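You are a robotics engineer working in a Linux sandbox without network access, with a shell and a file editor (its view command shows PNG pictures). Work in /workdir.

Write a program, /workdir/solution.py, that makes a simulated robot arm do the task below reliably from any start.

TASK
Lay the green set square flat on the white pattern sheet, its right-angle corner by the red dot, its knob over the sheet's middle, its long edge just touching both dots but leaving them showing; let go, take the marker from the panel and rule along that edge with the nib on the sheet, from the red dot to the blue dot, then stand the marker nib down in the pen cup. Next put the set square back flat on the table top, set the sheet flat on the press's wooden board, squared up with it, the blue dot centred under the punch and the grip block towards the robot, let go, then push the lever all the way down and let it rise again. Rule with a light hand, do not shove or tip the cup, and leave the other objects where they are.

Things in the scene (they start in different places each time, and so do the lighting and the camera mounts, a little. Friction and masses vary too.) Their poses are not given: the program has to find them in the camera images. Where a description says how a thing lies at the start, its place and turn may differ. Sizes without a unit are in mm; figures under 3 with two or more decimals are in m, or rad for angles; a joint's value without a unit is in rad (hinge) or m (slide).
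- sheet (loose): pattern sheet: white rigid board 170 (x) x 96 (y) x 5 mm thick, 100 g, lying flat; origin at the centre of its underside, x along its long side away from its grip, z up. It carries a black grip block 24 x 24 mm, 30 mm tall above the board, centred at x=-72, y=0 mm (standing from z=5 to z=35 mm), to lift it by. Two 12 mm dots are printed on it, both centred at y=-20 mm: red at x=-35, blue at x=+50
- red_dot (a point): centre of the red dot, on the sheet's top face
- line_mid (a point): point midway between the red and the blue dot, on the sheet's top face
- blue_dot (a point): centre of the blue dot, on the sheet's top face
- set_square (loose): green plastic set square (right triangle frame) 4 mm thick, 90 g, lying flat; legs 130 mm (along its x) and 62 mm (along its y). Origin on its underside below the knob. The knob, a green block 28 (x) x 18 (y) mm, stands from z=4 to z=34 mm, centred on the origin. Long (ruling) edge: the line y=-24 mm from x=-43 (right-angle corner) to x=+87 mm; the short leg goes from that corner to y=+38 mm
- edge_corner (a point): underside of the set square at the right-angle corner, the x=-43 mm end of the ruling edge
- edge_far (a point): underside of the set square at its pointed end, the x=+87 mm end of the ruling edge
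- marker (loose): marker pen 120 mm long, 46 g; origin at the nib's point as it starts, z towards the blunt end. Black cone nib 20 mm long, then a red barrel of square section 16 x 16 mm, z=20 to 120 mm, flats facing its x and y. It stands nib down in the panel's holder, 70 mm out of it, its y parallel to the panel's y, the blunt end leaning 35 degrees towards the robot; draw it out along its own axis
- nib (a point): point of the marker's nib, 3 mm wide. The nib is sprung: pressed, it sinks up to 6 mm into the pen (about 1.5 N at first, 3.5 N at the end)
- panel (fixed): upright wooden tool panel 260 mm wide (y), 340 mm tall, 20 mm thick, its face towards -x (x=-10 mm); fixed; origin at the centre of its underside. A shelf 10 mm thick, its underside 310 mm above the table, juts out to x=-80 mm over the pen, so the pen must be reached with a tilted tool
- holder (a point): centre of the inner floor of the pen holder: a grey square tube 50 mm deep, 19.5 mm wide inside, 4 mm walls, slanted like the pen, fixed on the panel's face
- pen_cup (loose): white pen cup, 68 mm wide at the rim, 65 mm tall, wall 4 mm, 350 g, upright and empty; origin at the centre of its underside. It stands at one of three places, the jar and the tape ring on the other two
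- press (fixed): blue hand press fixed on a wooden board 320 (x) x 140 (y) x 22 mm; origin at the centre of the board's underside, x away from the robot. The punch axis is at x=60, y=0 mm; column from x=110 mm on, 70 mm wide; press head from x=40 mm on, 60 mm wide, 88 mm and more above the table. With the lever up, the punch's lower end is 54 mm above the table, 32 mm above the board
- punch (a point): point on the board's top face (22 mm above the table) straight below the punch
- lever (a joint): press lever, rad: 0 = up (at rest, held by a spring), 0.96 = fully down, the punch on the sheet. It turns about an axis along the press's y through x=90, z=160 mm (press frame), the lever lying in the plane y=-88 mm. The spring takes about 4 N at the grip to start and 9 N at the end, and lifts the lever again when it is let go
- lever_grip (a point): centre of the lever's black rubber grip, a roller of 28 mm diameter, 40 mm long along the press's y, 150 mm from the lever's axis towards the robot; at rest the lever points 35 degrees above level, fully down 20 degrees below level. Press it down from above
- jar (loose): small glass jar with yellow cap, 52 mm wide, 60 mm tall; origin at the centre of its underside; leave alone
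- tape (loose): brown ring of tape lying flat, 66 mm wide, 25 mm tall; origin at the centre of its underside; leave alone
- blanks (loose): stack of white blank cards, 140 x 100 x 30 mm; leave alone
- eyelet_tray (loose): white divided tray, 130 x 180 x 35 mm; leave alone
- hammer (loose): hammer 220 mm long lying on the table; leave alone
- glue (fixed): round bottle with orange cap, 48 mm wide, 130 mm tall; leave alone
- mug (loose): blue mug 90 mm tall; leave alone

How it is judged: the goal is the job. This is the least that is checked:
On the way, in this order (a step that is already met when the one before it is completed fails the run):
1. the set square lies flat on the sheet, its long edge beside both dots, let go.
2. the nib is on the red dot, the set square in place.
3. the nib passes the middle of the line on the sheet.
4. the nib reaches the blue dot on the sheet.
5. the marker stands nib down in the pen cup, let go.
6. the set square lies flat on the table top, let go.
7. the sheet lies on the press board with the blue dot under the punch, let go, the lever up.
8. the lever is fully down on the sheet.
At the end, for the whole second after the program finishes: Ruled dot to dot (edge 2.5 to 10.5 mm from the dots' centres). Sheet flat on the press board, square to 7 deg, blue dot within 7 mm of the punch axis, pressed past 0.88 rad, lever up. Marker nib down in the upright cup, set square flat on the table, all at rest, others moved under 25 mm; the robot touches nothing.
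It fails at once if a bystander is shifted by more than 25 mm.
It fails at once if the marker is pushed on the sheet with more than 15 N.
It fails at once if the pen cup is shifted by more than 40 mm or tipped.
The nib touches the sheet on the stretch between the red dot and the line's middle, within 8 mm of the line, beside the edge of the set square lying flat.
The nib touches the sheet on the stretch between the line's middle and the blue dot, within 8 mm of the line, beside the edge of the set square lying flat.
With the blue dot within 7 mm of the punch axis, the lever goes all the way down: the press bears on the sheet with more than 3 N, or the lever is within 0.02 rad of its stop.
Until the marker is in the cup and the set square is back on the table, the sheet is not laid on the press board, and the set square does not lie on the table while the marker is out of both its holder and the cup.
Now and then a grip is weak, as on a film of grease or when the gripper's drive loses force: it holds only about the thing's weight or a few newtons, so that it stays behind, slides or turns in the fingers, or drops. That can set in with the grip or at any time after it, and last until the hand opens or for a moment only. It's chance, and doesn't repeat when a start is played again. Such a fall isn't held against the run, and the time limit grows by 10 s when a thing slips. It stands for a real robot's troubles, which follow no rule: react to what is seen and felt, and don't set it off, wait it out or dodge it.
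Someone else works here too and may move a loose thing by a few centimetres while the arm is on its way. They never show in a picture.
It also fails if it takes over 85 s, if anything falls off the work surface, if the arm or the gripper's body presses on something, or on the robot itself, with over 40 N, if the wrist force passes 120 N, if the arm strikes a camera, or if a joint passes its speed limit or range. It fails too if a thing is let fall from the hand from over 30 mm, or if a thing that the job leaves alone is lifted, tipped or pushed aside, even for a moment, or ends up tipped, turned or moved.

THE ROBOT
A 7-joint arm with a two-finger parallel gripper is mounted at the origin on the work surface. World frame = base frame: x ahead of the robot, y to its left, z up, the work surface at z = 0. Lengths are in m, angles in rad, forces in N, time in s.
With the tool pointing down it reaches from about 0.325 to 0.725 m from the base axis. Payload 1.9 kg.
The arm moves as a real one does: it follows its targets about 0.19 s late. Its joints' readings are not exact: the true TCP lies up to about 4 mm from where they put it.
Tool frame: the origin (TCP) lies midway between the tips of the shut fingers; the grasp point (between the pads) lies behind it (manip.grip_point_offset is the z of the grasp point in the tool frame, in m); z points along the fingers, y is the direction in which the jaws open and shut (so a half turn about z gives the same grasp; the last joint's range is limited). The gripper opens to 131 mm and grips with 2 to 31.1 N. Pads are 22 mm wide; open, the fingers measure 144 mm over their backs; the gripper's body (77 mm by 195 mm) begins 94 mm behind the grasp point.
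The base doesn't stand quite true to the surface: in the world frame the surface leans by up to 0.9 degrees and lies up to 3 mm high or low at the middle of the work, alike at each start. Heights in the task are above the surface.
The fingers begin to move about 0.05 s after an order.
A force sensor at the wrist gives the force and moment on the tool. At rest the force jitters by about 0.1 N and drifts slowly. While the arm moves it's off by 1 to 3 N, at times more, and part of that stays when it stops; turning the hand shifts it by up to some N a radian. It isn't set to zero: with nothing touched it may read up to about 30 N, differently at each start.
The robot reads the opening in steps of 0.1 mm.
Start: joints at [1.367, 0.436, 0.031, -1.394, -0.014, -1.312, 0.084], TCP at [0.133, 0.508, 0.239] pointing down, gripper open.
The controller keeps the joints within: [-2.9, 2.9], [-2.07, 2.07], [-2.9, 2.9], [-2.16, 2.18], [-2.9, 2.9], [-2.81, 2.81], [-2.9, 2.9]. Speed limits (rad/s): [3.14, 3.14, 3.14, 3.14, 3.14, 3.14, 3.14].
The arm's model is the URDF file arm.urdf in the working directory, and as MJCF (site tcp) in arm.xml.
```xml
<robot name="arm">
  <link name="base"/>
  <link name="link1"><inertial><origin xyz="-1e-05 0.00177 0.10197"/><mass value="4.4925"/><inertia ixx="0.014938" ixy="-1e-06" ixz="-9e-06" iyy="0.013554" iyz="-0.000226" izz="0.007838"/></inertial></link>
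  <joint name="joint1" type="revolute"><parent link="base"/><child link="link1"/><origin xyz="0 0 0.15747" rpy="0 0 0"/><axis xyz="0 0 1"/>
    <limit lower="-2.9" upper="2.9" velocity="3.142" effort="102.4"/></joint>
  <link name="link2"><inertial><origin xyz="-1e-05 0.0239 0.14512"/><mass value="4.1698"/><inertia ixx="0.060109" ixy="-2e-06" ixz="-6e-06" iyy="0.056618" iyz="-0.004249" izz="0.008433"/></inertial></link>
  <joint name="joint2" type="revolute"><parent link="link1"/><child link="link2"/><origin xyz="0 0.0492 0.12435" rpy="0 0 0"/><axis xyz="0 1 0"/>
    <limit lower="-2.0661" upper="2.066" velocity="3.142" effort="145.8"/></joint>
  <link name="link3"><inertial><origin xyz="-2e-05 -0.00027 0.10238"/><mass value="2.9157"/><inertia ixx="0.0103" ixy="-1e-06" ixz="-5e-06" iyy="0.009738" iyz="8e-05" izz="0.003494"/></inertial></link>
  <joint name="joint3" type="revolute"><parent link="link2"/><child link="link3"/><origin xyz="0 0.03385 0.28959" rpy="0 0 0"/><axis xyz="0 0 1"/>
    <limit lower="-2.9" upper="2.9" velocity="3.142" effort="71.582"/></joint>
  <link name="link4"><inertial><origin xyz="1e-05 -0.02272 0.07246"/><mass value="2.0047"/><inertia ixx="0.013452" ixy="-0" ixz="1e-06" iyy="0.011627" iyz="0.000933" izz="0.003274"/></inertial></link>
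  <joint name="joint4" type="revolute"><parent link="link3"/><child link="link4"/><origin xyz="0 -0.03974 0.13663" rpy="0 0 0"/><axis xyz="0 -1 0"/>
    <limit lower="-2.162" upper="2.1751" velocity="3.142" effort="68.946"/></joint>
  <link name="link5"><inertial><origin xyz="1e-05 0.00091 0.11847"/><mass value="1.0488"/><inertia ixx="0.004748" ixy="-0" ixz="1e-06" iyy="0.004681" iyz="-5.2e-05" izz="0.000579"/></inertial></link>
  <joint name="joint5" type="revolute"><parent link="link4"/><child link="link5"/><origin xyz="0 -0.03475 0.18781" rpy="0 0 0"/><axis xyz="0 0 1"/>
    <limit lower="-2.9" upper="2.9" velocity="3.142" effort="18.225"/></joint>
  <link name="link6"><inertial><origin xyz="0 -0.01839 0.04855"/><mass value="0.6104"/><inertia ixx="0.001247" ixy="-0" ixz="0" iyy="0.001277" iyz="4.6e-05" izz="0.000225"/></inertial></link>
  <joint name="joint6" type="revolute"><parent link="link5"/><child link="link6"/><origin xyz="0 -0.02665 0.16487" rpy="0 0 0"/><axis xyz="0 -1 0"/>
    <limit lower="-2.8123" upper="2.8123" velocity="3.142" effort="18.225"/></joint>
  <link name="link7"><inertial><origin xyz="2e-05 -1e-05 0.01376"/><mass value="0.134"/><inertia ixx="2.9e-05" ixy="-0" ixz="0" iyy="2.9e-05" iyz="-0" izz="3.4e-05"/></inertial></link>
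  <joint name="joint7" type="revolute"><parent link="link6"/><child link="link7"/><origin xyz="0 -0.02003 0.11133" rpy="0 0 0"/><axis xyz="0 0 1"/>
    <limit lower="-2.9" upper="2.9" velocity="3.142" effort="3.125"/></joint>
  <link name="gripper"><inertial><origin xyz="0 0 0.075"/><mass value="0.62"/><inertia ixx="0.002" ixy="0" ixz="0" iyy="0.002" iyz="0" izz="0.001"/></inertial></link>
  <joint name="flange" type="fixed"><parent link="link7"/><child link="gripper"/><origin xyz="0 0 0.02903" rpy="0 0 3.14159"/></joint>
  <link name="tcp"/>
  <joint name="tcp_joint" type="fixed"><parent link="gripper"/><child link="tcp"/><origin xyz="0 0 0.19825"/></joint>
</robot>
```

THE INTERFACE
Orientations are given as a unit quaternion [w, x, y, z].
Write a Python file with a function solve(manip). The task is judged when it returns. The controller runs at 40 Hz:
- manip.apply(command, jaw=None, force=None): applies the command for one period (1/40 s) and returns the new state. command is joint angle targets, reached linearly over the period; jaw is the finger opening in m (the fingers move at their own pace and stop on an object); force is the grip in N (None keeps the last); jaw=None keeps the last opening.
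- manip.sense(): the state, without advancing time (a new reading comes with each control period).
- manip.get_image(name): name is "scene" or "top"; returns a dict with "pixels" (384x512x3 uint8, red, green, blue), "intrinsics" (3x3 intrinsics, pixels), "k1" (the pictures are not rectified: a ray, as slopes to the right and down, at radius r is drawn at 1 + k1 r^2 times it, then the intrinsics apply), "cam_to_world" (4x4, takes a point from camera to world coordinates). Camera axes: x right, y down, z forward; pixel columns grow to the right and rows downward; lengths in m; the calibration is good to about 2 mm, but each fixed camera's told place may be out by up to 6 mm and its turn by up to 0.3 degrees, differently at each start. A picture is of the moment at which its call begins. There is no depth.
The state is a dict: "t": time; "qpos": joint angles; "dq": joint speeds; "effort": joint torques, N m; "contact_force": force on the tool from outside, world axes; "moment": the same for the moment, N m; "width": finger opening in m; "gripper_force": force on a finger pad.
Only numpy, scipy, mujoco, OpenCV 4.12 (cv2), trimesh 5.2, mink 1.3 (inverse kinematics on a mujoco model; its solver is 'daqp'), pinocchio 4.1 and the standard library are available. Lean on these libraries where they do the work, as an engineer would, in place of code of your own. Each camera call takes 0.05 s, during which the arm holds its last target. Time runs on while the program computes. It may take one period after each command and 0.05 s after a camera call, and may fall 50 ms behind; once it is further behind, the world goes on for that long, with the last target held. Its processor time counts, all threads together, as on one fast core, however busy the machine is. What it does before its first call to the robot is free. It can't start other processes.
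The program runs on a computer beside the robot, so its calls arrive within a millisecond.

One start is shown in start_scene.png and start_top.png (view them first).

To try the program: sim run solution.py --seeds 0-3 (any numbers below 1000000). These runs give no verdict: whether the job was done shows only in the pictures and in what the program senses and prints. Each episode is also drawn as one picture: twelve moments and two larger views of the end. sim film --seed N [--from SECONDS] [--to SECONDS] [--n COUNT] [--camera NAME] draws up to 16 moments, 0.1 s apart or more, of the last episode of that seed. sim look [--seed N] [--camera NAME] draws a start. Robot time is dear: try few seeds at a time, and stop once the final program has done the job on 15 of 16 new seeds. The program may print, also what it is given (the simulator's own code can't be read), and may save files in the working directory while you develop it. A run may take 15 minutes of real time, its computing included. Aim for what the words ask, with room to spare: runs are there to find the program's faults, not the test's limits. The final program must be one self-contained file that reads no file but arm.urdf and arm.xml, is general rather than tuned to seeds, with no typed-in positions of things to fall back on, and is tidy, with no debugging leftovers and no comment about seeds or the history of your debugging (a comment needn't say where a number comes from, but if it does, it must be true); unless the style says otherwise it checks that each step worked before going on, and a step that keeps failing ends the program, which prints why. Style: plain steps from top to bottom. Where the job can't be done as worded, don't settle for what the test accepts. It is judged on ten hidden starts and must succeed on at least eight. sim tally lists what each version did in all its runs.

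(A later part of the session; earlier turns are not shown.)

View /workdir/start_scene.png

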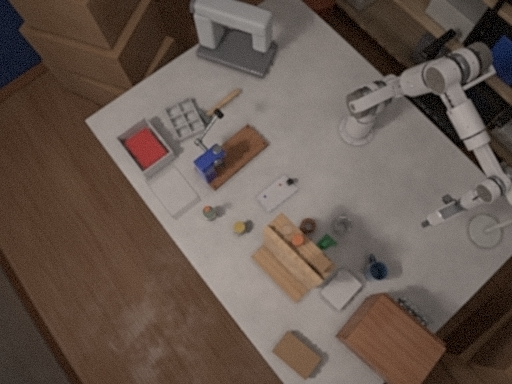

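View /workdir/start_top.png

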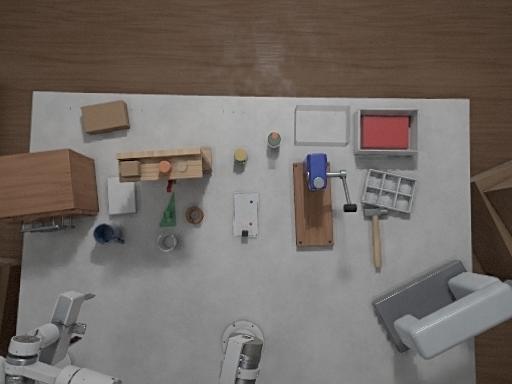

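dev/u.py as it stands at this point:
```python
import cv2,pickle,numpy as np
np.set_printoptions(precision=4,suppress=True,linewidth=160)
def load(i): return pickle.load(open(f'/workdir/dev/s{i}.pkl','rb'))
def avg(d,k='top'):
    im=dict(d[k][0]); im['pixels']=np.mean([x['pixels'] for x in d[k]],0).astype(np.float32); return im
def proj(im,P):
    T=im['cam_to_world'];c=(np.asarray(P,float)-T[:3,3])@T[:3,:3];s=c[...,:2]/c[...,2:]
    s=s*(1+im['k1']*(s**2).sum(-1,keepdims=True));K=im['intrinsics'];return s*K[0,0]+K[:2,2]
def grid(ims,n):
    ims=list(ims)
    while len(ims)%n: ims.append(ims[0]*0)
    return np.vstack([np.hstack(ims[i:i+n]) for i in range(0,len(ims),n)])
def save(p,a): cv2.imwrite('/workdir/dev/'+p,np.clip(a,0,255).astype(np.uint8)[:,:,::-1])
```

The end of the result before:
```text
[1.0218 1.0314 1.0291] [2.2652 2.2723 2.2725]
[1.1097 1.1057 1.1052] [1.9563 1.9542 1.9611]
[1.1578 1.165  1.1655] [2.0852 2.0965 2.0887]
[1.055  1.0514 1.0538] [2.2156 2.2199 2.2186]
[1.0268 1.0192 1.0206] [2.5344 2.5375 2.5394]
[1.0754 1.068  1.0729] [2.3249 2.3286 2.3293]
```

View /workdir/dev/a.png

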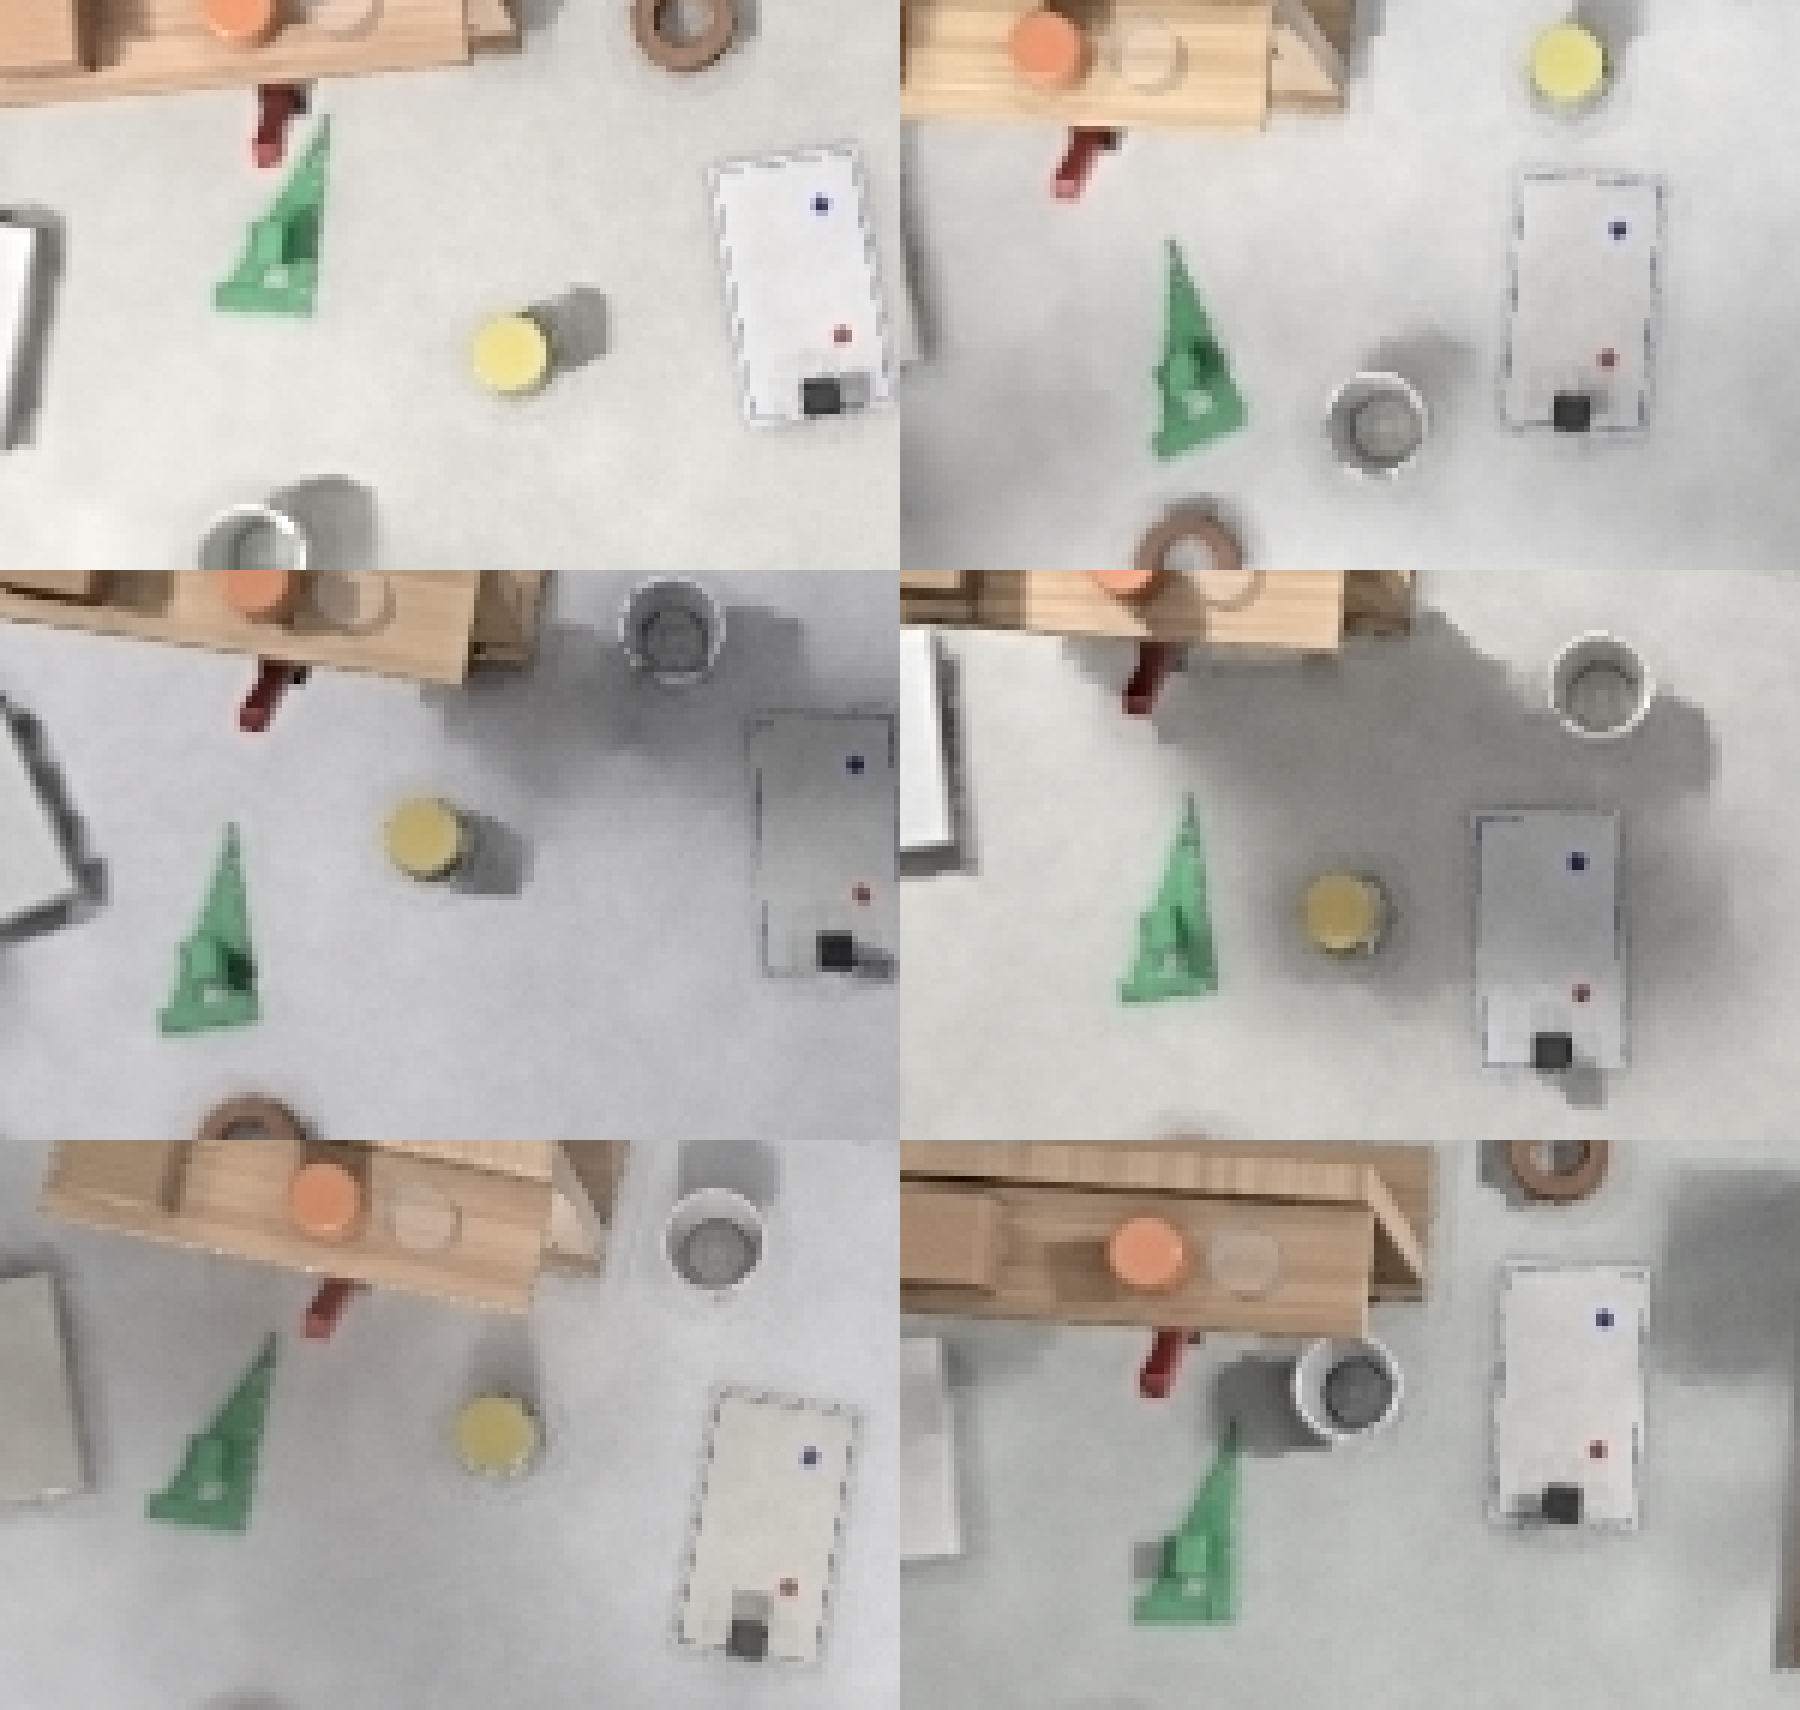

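```bash
cd /workdir/dev; python3 -c "
from u import *
im=avg(load(0))
X,Y=np.meshgrid(np.arange(.9,0,-.001),np.arange(.7,-.7,-.001),indexing='ij')
uv=proj(im,np.stack([X,Y,0*X],-1)).astype(np.float32)
o=cv2.remap(im['pixels'],uv,None,cv2.INTER_CUBIC)
o[::100]=0;o[:,::100]=0
for i in range(9): cv2.putText(o,'%.1f'%(.9-i*.1),(0,i*100+14),0,.5,(255,0,0))
for i in range(14): cv2.putText(o,'%.1f'%(.7-i*.1),(i*100,890),0,.5,(255,0,0))
save('a.png',o)"
```

View /workdir/dev/a.png

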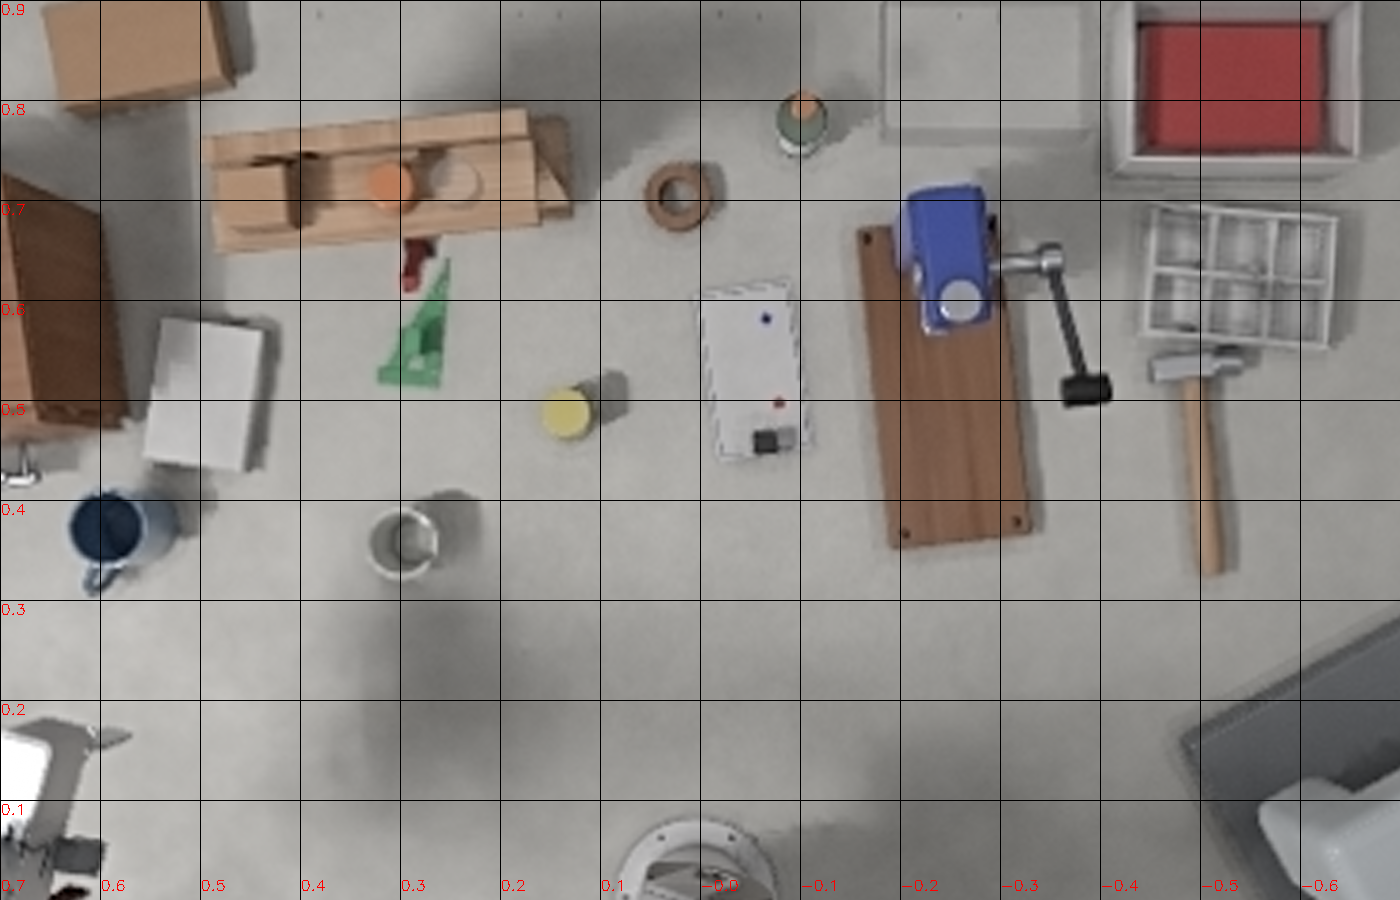

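```bash
cd /workdir; cat > dev/probe.py <<'E'
import numpy as np, mujoco, mink, pickle, time
from scipy.spatial.transform import Rotation as Rot
m=mujoco.MjModel.from_xml_path('/workdir/arm.xml'); cfg=mink.Configuration(m); d=mujoco.MjData(m)
task=mink.FrameTask('tcp','site',1.,.3); post=mink.PostureTask(m,[0,0,.05,0,0,0,0]); post.set_target(np.zeros(7)); lim=[mink.ConfigurationLimit(m)]
def fk(q):
    d.qpos[:]=q; mujoco.mj_kinematics(m,d); return d.site_xpos[0].copy(), d.site_xmat[0].reshape(3,3).copy()
def ik(p,R,q,n=3):
    cfg.update(q); task.set_target(mink.SE3.from_rotation_and_translation(mink.SO3.from_matrix(R),p))
    for i in range(n): cfg.integrate_inplace(mink.solve_ik(cfg,[task,post],1.,'daqp',damping=1e-6,limits=lim),1.)
    return cfg.q.copy()
q0=np.array([1.367, 0.436, 0.031, -1.394, -0.014, -1.312, 0.084])
def ori(yaw,tilt): return Rot.from_euler('ZY',[yaw,-tilt]).as_matrix()@np.diag([1.,-1,-1])
if __name__=='__main__':
    print(fk(q0)); t=time.time(); q=ik(np.array([.5,0,.02]),ori(0,.2),q0,20); print(q,(time.time()-t)/20,fk(q))
def solve(manip):
    log=[];ims=[];S={'q':manip.sense()['qpos']}
    def step(p,R,**k):
        S['q']=ik(p,R,S['q']); s=manip.apply(S['q'],**k); log.append((S['q'],s)); return s
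    def go(p,R,T,**k):
        p0,R0=fk(S['q']); w=Rot.from_matrix(R@R0.T).as_rotvec(); n=int(T*40)
        for i in range(1,n+1):
            u=i/n; u=u**3*(10-15*u+6*u*u); step(p0+u*(np.array(p)-p0),Rot.from_rotvec(u*w).as_matrix()@R0,**k)
    def wait(T,**k):
        for i in range(int(T*40)): s=manip.apply(S['q'],**k); log.append((S['q'],s))
        return s
    def pic(): ims.append((manip.sense(),manip.get_image('top'),manip.get_image('scene')))
    for x,y in [(.2,.42),(.38,.1),(.6,.07),(.65,-.09),(.38,-.1),(.28,-.38)]:
        R=ori(0,0) if x<.5 else ori(1.,0)
        go([x,y,.14],R,1.2,jaw=0.,force=10); go([x,y,.013],R,.7); f0=wait(.5)['contact_force']
        z=.013
        while z>-.012:
            z-=.01/40; s=step(np.array([x,y,z]),R)
            if s['contact_force'][2]-f0[2]>3: break
        print(x,y,z,fk(s['qpos'])[0],s['t'])
        go([x,y,.14],R,.7)
    go([.4,.05,.14],ori(0,0),1.2)
    for j,t in((.0,0),(.05,0),(.05,.25),(0,.25),(0,.45),(.05,.45)):
        go([.53,-.05,.07],ori(0,t),.8,jaw=j);wait(.4);pic()
    pickle.dump((log,ims),open('/workdir/dev/probe.pkl','wb'))
E
python3 dev/probe.py
```

```text
(array([0.13298716, 0.50785058, 0.23827672]), array([[ 2.53315972e-01,  9.67383511e-01,  4.02009274e-04],
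       [ 9.67383581e-01, -2.53315876e-01, -2.73621573e-04],
       [-1.62861667e-04,  4.58209886e-04, -9.99999882e-01]]))
[ 8.80995481e-02  5.67964341e-01  5.27451093e-20 -1.97041917e+00
 -4.44484387e-02 -4.04321664e-01  1.27223582e-01] 0.00015686750411987306 (array([ 5.00000000e-01, -1.64784126e-17,  2.00000000e-02]), array([[ 9.80066578e-01,  1.64257486e-11,  1.98669331e-01],
       [ 7.32987741e-12, -1.00000000e+00,  4.65194134e-11],
       [ 1.98669331e-01, -4.41359005e-11, -9.80066578e-01]]))
```

```bash
cd /workdir; sed -i 's/(.6,.07),(.65,-.09)/(.55,.04),(.65,-.05)/; s/R=ori(0,0) if x<.5 else ori(1.,0)/R=ori(0,0)/' dev/probe.py; sim run dev/probe.py --seeds 0; cd dev; python3 -c "
from u import *
from probe import fk
log,ims=pickle.load(open('probe.pkl','rb'))
for q,s in log[150:345:2]:
    print('%.3f'%s['t'],fk(q)[0]*1e3,(fk(s['qpos'])[0]-fk(q)[0])*1e3,s['contact_force'].round(2),s['moment'].round(3),s['width'],s['gripper_force'])
print([round(s['width'],4) for q,s in log[:50]])
o=[]
for s,t,c in ims:
  for im in (t,c):
    u,v=proj(im,fk(s['qpos'])[0]); a,b=int(u)-35,int(v)-30
    x=cv2.resize(im['pixels'][b:b+70,a:a+70],None,fx=6,fy=6,interpolation=cv2.INTER_CUBIC); cv2.circle(x,(int((u-a+.5)*6),int((v-b+.5)*6)),2,(255,0,0));o.append(x)
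save('a.png',grid(o,4))
"
```

View /workdir/dev/a.png

```text
seed 0: ran (36.75 s)
  peaks (forces smoothed over 0.04 s; joint_speed as a share of its limit): {'wrist_N': 10.87, 'joint_speed': 0.55}
  printed:
    0.2 0.42 -0.0002500000000000104 [0.20001526 0.42001047 0.00167294] 3.725
    0.38 0.1 -0.0005000000000000104 [0.38003379 0.10001092 0.00151824] 8.175
    0.55 0.04 -0.0012500000000000104 [0.55010399 0.03998938 0.00130174] 12.7
    0.65 -0.05 -0.0005000000000000104 [ 0.65000722 -0.05006169  0.0014118 ] 17.15
    0.38 -0.1 0.0002499999999999896 [ 0.3800204  -0.09998904  0.00209153] 21.525
    0.28 -0.38 0.0017499999999999896 [ 0.27999649 -0.38001384  0.00366858] 25.75
seed 0 drawn, picture: /workdir/pics/film_15_0.png
1 run
3.775 [200.     420.       0.2079] [0.0193 0.0288 1.4794] [  8.35   6.56 -15.07] [-0.11  -0.075 -0.057] 0.000452 1.7048944076177008
3.825 [200.     420.       3.0128] [ 0.0441  0.0277 -1.3609] [  7.61   6.1  -10.52] [-0.197  0.088 -0.062] 0.000452 4.232675136909165
3.875 [200.     420.       9.4946] [ 0.0325  0.0311 -7.8476] [  7.76   6.01 -11.04] [-0.217  0.084 -0.051] 0.000452 3.8985210387409097
3.925 [200.     420.      20.0444] [  0.0167   0.0123 -18.3074] [  8.79   7.59 -17.69] [ 0.102 -0.222 -0.07 ] 0.000452 0.685215289697199
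3.975 [200.     420.      34.3024] [ -0.6213  -1.5648 -31.3605] [  9.02   7.44 -20.22] [ 0.087 -0.287 -0.063] 0.000452 0.0
4.025 [200.     420.      51.3455] [ -1.0779  -3.1938 -43.3173] [  8.58   7.66 -20.01] [ 0.03  -0.279 -0.062] 0.000452 0.0
4.075 [200.    420.     69.875] [ -0.6922  -2.3835 -52.675 ] [ 10.06   6.67 -18.72] [ 0.086 -0.298 -0.053] 0.000452 0.0
4.125 [200.     420.      88.4045] [ -0.5485  -1.6993 -59.271 ] [  9.25   5.73 -20.1 ] [ 0.078 -0.282 -0.068] 0.000452 0.0
4.175 [200.     420.     105.4476] [ -0.3316  -1.3666 -62.0443] [  9.27   5.67 -19.14] [ 0.06  -0.274 -0.068] 0.000452 0.0
4.225 [200.     420.     119.7056] [  0.0519  -0.747  -60.2321] [  9.58   5.73 -18.4 ] [ 0.07  -0.288 -0.07 ] 0.000452 0.0
4.275 [200.     420.     130.2554] [  0.2829   0.0728 -54.1173] [  9.71   7.09 -17.5 ] [ 0.085 -0.269 -0.061] 0.000452 0.0
4.325 [200.     420.     136.7372] [  0.5318   0.685  -44.5887] [  8.26   7.52 -18.  ] [ 0.085 -0.253 -0.048] 0.000452 0.0
4.375 [200.     420.     139.5421] [  0.7995   0.9559 -33.1822] [  8.06   8.84 -17.95] [ 0.058 -0.289 -0.071] 0.000452 0.0
4.425 [200. 420. 140.] [  0.8436   1.072  -22.1052] [  8.27   7.35 -18.21] [ 0.073 -0.277 -0.056] 0.000452 0.0
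4.475 [200.1222 419.7827 140.    ] [  0.6459   1.1445 -13.6904] [  9.6    8.31 -18.77] [ 0.078 -0.275 -0.055] 0.000452 0.0
4.525 [200.9158 418.3719 140.    ] [-0.2628  2.1404 -8.2402] [  9.61   8.05 -18.44] [ 0.058 -0.274 -0.06 ] 0.000452 0.0
4.575 [202.8894 414.8633 140.    ] [-2.4703  5.0819 -5.0778] [  9.21   7.64 -18.89] [ 0.078 -0.264 -0.06 ] 0.000452 0.0
4.625 [206.3889 408.642  140.    ] [-6.0393 10.4469 -3.4587] [  9.18   7.39 -18.7 ] [ 0.092 -0.255 -0.062] 0.000452 0.0
4.675 [211.6136 399.3535 140.    ] [-10.3885  18.1537  -2.4055] [  8.76   7.37 -18.94] [ 0.108 -0.241 -0.064] 0.000452 0.0
4.725 [218.6328 386.875  140.    ] [-15.4118  27.5927  -1.5635] [  8.99   8.35 -18.67] [ 0.143 -0.244 -0.048] 0.000452 0.0
4.775 [227.4017 371.2859 140.    ] [-21.3253  37.2922  -1.2265] [  7.95   7.22 -18.47] [ 0.121 -0.24  -0.067] 0.000452 0.0
4.825 [237.7778 352.8395 140.    ] [-27.0774  47.6796  -0.9976] [  8.98   8.32 -19.75] [ 0.133 -0.236 -0.069] 0.000452 0.0
4.875 [249.5374 331.9336 140.    ] [-32.4347  57.8473  -0.6791] [  8.73   7.31 -18.9 ] [ 0.147 -0.237 -0.054] 0.000452 0.0
4.925 [262.3915 309.0818 140.    ] [-37.2061  67.2968  -0.3491] [  9.11   8.66 -17.78] [ 0.133 -0.235 -0.066] 0.000452 0.0
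4.975 [276.0025 284.8845 140.    ] [-41.0918  75.3868  -0.0476] [  9.06   7.19 -18.74] [ 0.131 -0.241 -0.066] 0.000452 0.0
5.025 [290. 260. 140.] [-43.8813  81.7355   0.2685] [  9.74   7.64 -19.32] [ 0.109 -0.261 -0.064] 0.000452 0.0
5.075 [303.9975 235.1155 140.    ] [-45.5045  86.0475   0.5575] [  8.86   6.71 -20.94] [ 0.106 -0.247 -0.05 ] 0.000452 0.0
5.125 [317.6085 210.9182 140.    ] [-45.9386  88.1262   0.7935] [  6.12   7.46 -20.25] [ 0.094 -0.264 -0.063] 0.000452 0.0
5.175 [330.4626 188.0664 140.    ] [-45.2023  87.8527   0.9675] [  8.55   4.25 -20.49] [ 0.085 -0.271 -0.06 ] 0.000452 0.0
5.225 [342.2222 167.1605 140.    ] [-43.3726  85.2438   1.0658] [ 11.29   5.12 -18.78] [ 0.082 -0.288 -0.073] 0.000452 0.0
5.275 [352.5983 148.7141 140.    ] [-40.5328  80.3718   1.091 ] [  9.38   5.43 -19.33] [ 0.054 -0.282 -0.045] 0.000452 0.0
5.325 [361.3672 133.125  140.    ] [-36.7876  73.4216   1.0649] [  8.89   7.03 -20.42] [ 0.042 -0.282 -0.066] 0.000452 0.0
5.375 [368.3864 120.6465 140.    ] [-32.2891  64.66     0.9997] [  9.28   7.33 -18.74] [ 0.021 -0.306 -0.07 ] 0.000452 0.0
5.425 [373.6111 111.358  140.    ] [-27.3195  54.5748   0.8742] [  9.34   7.51 -19.63] [ 0.027 -0.344 -0.071] 0.000452 0.0
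5.475 [377.1106 105.1367 140.    ] [-22.4234  43.5512   0.7989] [  9.1    6.31 -18.55] [ 0.003 -0.294 -0.067] 0.000452 0.0
5.525 [379.0842 101.6281 140.    ] [-16.8997  32.7952   0.8316] [  9.43   6.25 -17.24] [ 0.007 -0.327 -0.053] 0.000452 0.0
5.575 [379.8778 100.2173 140.    ] [-12.0621  22.7095   0.7158] [  8.91   6.68 -17.75] [ 0.019 -0.311 -0.069] 0.000452 0.0
5.625 [380. 100. 140.] [-7.9948 14.2103  0.6556] [  9.06   6.93 -18.82] [ 0.01  -0.317 -0.072] 0.000452 0.0
5.675 [380.     100.     139.5853] [-5.113   8.1709  1.0281] [ 10.01   6.79 -18.16] [ 0.022 -0.3   -0.076] 0.000452 0.0
5.725 [380.     100.     137.0455] [-3.2682  4.33    3.5529] [ 10.1    6.25 -17.97] [ 0.027 -0.304 -0.064] 0.000452 0.0
5.775 [380.    100.    131.176] [-2.0297  2.1975  9.2565] [  9.27   6.83 -18.4 ] [ 0.055 -0.29  -0.064] 0.000452 0.0
5.825 [380.     100.     121.6229] [-1.1563  1.1712 17.8096] [  8.94   6.81 -18.32] [ 0.049 -0.253 -0.06 ] 0.000452 0.0
5.875 [380.     100.     108.7119] [ 0.5503  1.1469 28.2691] [  9.85   6.75 -17.35] [ 0.062 -0.314 -0.065] 0.000452 0.0
5.925 [380.     100.      93.2789] [ 1.2266  1.2472 38.4541] [ 10.02   7.44 -16.41] [ 0.074 -0.276 -0.073] 0.000452 0.0
5.975 [380.  100.   76.5] [ 1.3813  1.1001 47.0267] [  9.75   6.71 -17.03] [ 0.073 -0.274 -0.059] 0.000452 0.0
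6.025 [380.     100.      59.7211] [ 1.688   1.0303 53.0546] [  9.2    7.87 -16.75] [ 0.068 -0.268 -0.066] 0.000452 0.0
6.075 [380.     100.      44.2881] [ 1.9328  1.0999 55.4996] [  9.13   8.62 -17.65] [ 0.075 -0.274 -0.065] 0.000452 0.0
6.125 [380.     100.      31.3771] [ 1.9261  1.0884 53.8479] [  8.92   7.94 -18.21] [ 0.071 -0.286 -0.069] 0.000452 0.0
6.175 [380.    100.     21.824] [ 1.676   1.0388 48.3428] [  8.13   6.87 -16.87] [ 0.066 -0.293 -0.067] 0.000452 0.0
6.225 [380.     100.      15.9545] [ 1.241   0.9354 39.7583] [  7.99   5.81 -18.55] [ 0.057 -0.275 -0.057] 0.000452 0.0
6.275 [380.     100.      13.4147] [ 0.651   0.7563 29.4647] [  7.84   7.22 -19.22] [ 0.082 -0.302 -0.064] 0.000452 0.0
6.325 [380. 100.  13.] [ 0.0599  0.5644 19.4713] [  8.11   6.67 -18.18] [ 0.083 -0.297 -0.071] 0.000452 0.0
6.375 [380. 100.  13.] [-0.3628  0.4053 11.8789] [  9.6    7.19 -19.73] [ 0.065 -0.298 -0.069] 0.000452 0.0
6.425 [380. 100.  13.] [-0.4569  0.3681  6.9405] [  8.28   7.33 -19.83] [ 0.071 -0.275 -0.064] 0.000452 0.0
6.475 [380. 100.  13.] [-0.2707  0.455   4.0506] [  8.76   7.55 -18.91] [ 0.079 -0.274 -0.064] 0.000452 0.0
6.525 [380. 100.  13.] [0.0444 0.5474 2.5518] [  8.83   6.83 -19.05] [ 0.061 -0.283 -0.074] 0.000452 0.0
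6.575 [380. 100.  13.] [0.3395 0.6279 1.7617] [  8.86   7.34 -18.83] [ 0.083 -0.286 -0.071] 0.000452 0.0
6.625 [380. 100.  13.] [0.4595 0.6563 1.2926] [  8.9    7.48 -18.6 ] [ 0.067 -0.283 -0.064] 0.000452 0.0
6.675 [380. 100.  13.] [0.5019 0.631  1.0032] [  9.14   7.58 -18.51] [ 0.072 -0.283 -0.066] 0.000452 0.0
6.725 [380. 100.  13.] [0.4995 0.5875 0.7956] [  9.4    7.59 -18.6 ] [ 0.076 -0.274 -0.062] 0.000452 0.0
6.775 [380. 100.  13.] [0.4552 0.554  0.6398] [  9.03   7.51 -18.76] [ 0.076 -0.276 -0.06 ] 0.000452 0.0
6.825 [380. 100.  13.] [0.396  0.4896 0.5042] [  9.2    7.59 -18.71] [ 0.077 -0.273 -0.076] 0.000452 0.0
6.875 [380.  100.   12.5] [0.3146 0.4436 0.8876] [  9.03   7.61 -18.66] [ 0.076 -0.265 -0.057] 0.000452 0.0
6.925 [380. 100.  12.] [0.2804 0.4047 1.2772] [  8.88   7.84 -18.56] [ 0.082 -0.277 -0.058] 0.000452 0.0
6.975 [380.  100.   11.5] [0.2812 0.3733 1.5646] [  9.02   7.67 -18.5 ] [ 0.085 -0.282 -0.062] 0.000452 0.0
7.025 [380. 100.  11.] [0.2433 0.2685 1.7155] [  9.11   7.3  -18.87] [ 0.061 -0.277 -0.068] 0.000452 0.0
7.075 [380.  100.   10.5] [0.1572 0.185  1.7755] [  9.04   7.51 -18.49] [ 0.068 -0.27  -0.061] 0.000452 0.0
7.125 [380. 100.  10.] [0.1161 0.1487 1.8067] [  8.87   7.66 -18.28] [ 0.069 -0.27  -0.059] 0.000452 0.0
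7.175 [380.  100.    9.5] [0.0811 0.1123 1.8117] [  8.98   7.78 -18.45] [ 0.078 -0.288 -0.066] 0.000452 0.0
7.225 [380. 100.   9.] [0.0452 0.0792 1.8083] [  9.3    7.7  -18.71] [ 0.076 -0.286 -0.062] 0.000452 0.0
7.275 [380.  100.    8.5] [0.0381 0.0561 1.8142] [  9.39   7.46 -18.98] [ 0.065 -0.297 -0.056] 0.000452 0.0
7.325 [380. 100.   8.] [0.017  0.0432 1.8065] [  9.55   7.37 -18.78] [ 0.057 -0.281 -0.058] 0.000452 0.0
7.375 [380.  100.    7.5] [0.0258 0.0406 1.8165] [  9.51   7.38 -18.72] [ 0.058 -0.288 -0.069] 0.000452 0.0
7.425 [380. 100.   7.] [0.012  0.0224 1.8104] [  9.03   7.44 -18.81] [ 0.053 -0.285 -0.075] 0.000452 0.0
7.475 [380.  100.    6.5] [0.005  0.0184 1.8095] [  9.41   7.39 -18.86] [ 0.051 -0.285 -0.067] 0.000452 0.0
7.525 [380. 100.   6.] [0.0186 0.02   1.8192] [  9.56   7.6  -18.7 ] [ 0.076 -0.298 -0.061] 0.000452 0.0
7.575 [380.  100.    5.5] [0.0103 0.0224 1.8167] [  9.56   7.68 -18.92] [ 0.065 -0.285 -0.062] 0.000452 0.0
7.625 [380. 100.   5.] [0.0212 0.0143 1.8215] [  9.33   7.63 -19.11] [ 0.077 -0.299 -0.072] 0.000452 0.0
7.675 [380.  100.    4.5] [0.0174 0.0081 1.8289] [  9.13   7.62 -18.78] [ 0.072 -0.289 -0.072] 0.000452 0.0
7.725 [380. 100.   4.] [0.0122 0.0202 1.8261] [  9.16   7.73 -19.02] [ 0.065 -0.294 -0.063] 0.000452 0.0
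7.775 [380.  100.    3.5] [0.0129 0.0128 1.8208] [  9.39   7.78 -18.8 ] [ 0.074 -0.292 -0.064] 0.000452 0.0
7.825 [380. 100.   3.] [ 0.0043 -0.0005  1.8181] [  9.4    7.63 -18.86] [ 0.068 -0.286 -0.073] 0.000452 0.0
7.875 [380.  100.    2.5] [0.0184 0.0127 1.8288] [  9.5    7.76 -18.47] [ 0.062 -0.279 -0.075] 0.000452 0.0
7.925 [380. 100.   2.] [0.0179 0.0069 1.8308] [  9.35   7.82 -18.45] [ 0.065 -0.285 -0.064] 0.000452 0.0
7.975 [380.  100.    1.5] [0.0178 0.0059 1.8267] [  9.01   7.24 -18.74] [ 0.07  -0.279 -0.076] 0.000452 0.0
8.025 [380. 100.   1.] [0.0174 0.013  1.8291] [  9.24   7.43 -18.82] [ 0.076 -0.279 -0.059] 0.000452 0.0
8.075 [380.  100.    0.5] [0.0213 0.0124 1.83  ] [  9.45   7.86 -18.67] [ 0.073 -0.295 -0.071] 0.000452 0.0
8.125 [380. 100.   0.] [0.0183 0.0046 1.8289] [  9.1    7.58 -18.47] [ 0.081 -0.298 -0.071] 0.000452 0.0
8.175 [380.  100.   -0.5] [0.0338 0.0109 2.0182] [  8.17   7.84 -14.75] [ 0.105 -0.014 -0.069] 0.000452 1.8130008821213295
8.225 [380.     100.      -0.0413] [0.0267 0.0032 1.5075] [  7.66   7.68 -10.63] [ 0.101  0.035 -0.07 ] 0.000452 3.9349228573029293
8.275 [380.     100.       2.7686] [ 0.0384 -0.0055 -1.3142] [ 6.85  8.07 -7.92] [ 0.227  0.274 -0.065] 0.000452 5.281676162067015
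8.325 [380.     100.       9.2619] [ 0.0259 -0.0027 -7.8159] [ 6.75  7.71 -7.21] [ 0.188  0.262 -0.061] 0.000452 5.66022647794556
8.375 [380.     100.      19.8306] [  0.0107   0.0053 -18.2826] [  9.26   7.38 -18.1 ] [ 0.108 -0.312 -0.074] 0.000452 0.39804509906682384
8.425 [380.    100.     34.114] [ -1.6848  -0.6219 -31.1474] [  9.14   7.11 -19.59] [ 0.067 -0.294 -0.054] 0.000452 0.0
8.475 [380.     100.      51.1875] [ -2.9352  -1.2847 -42.8542] [  7.84   6.72 -19.49] [ 0.043 -0.268 -0.062] 0.000452 0.0
8.525 [380.   100.    69.75] [ -2.2494  -0.9853 -52.4727] [  9.03   8.7  -20.48] [ 0.081 -0.287 -0.054] 0.000452 0.0
8.575 [380.     100.      88.3125] [ -1.8588  -0.7694 -59.3228] [  9.45   7.   -21.18] [ 0.064 -0.283 -0.074] 0.000452 0.0
8.625 [380.    100.    105.386] [ -1.3676  -0.7904 -62.095 ] [  9.11   5.18 -20.57] [ 0.045 -0.275 -0.075] 0.000452 0.0
[0.1312, 0.1312, 0.1297, 0.1266, 0.1225, 0.118, 0.113, 0.1079, 0.1027, 0.0974, 0.0921, 0.0868, 0.0814, 0.076, 0.0707, 0.0653, 0.0599, 0.0546, 0.0492, 0.0438, 0.0384, 0.0331, 0.0277, 0.0224, 0.0169, 0.0115, 0.0069, 0.0041, 0.0024, 0.0015, 0.0008, 0.0005, 0.0005, 0.0005, 0.0005, 0.0005, 0.0005, 0.0005, 0.0005, 0.0005, 0.0005, 0.0005, 0.0005, 0.0005, 0.0005, 0.0005, 0.0005, 0.0005, 0.0005, 0.0005]
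```

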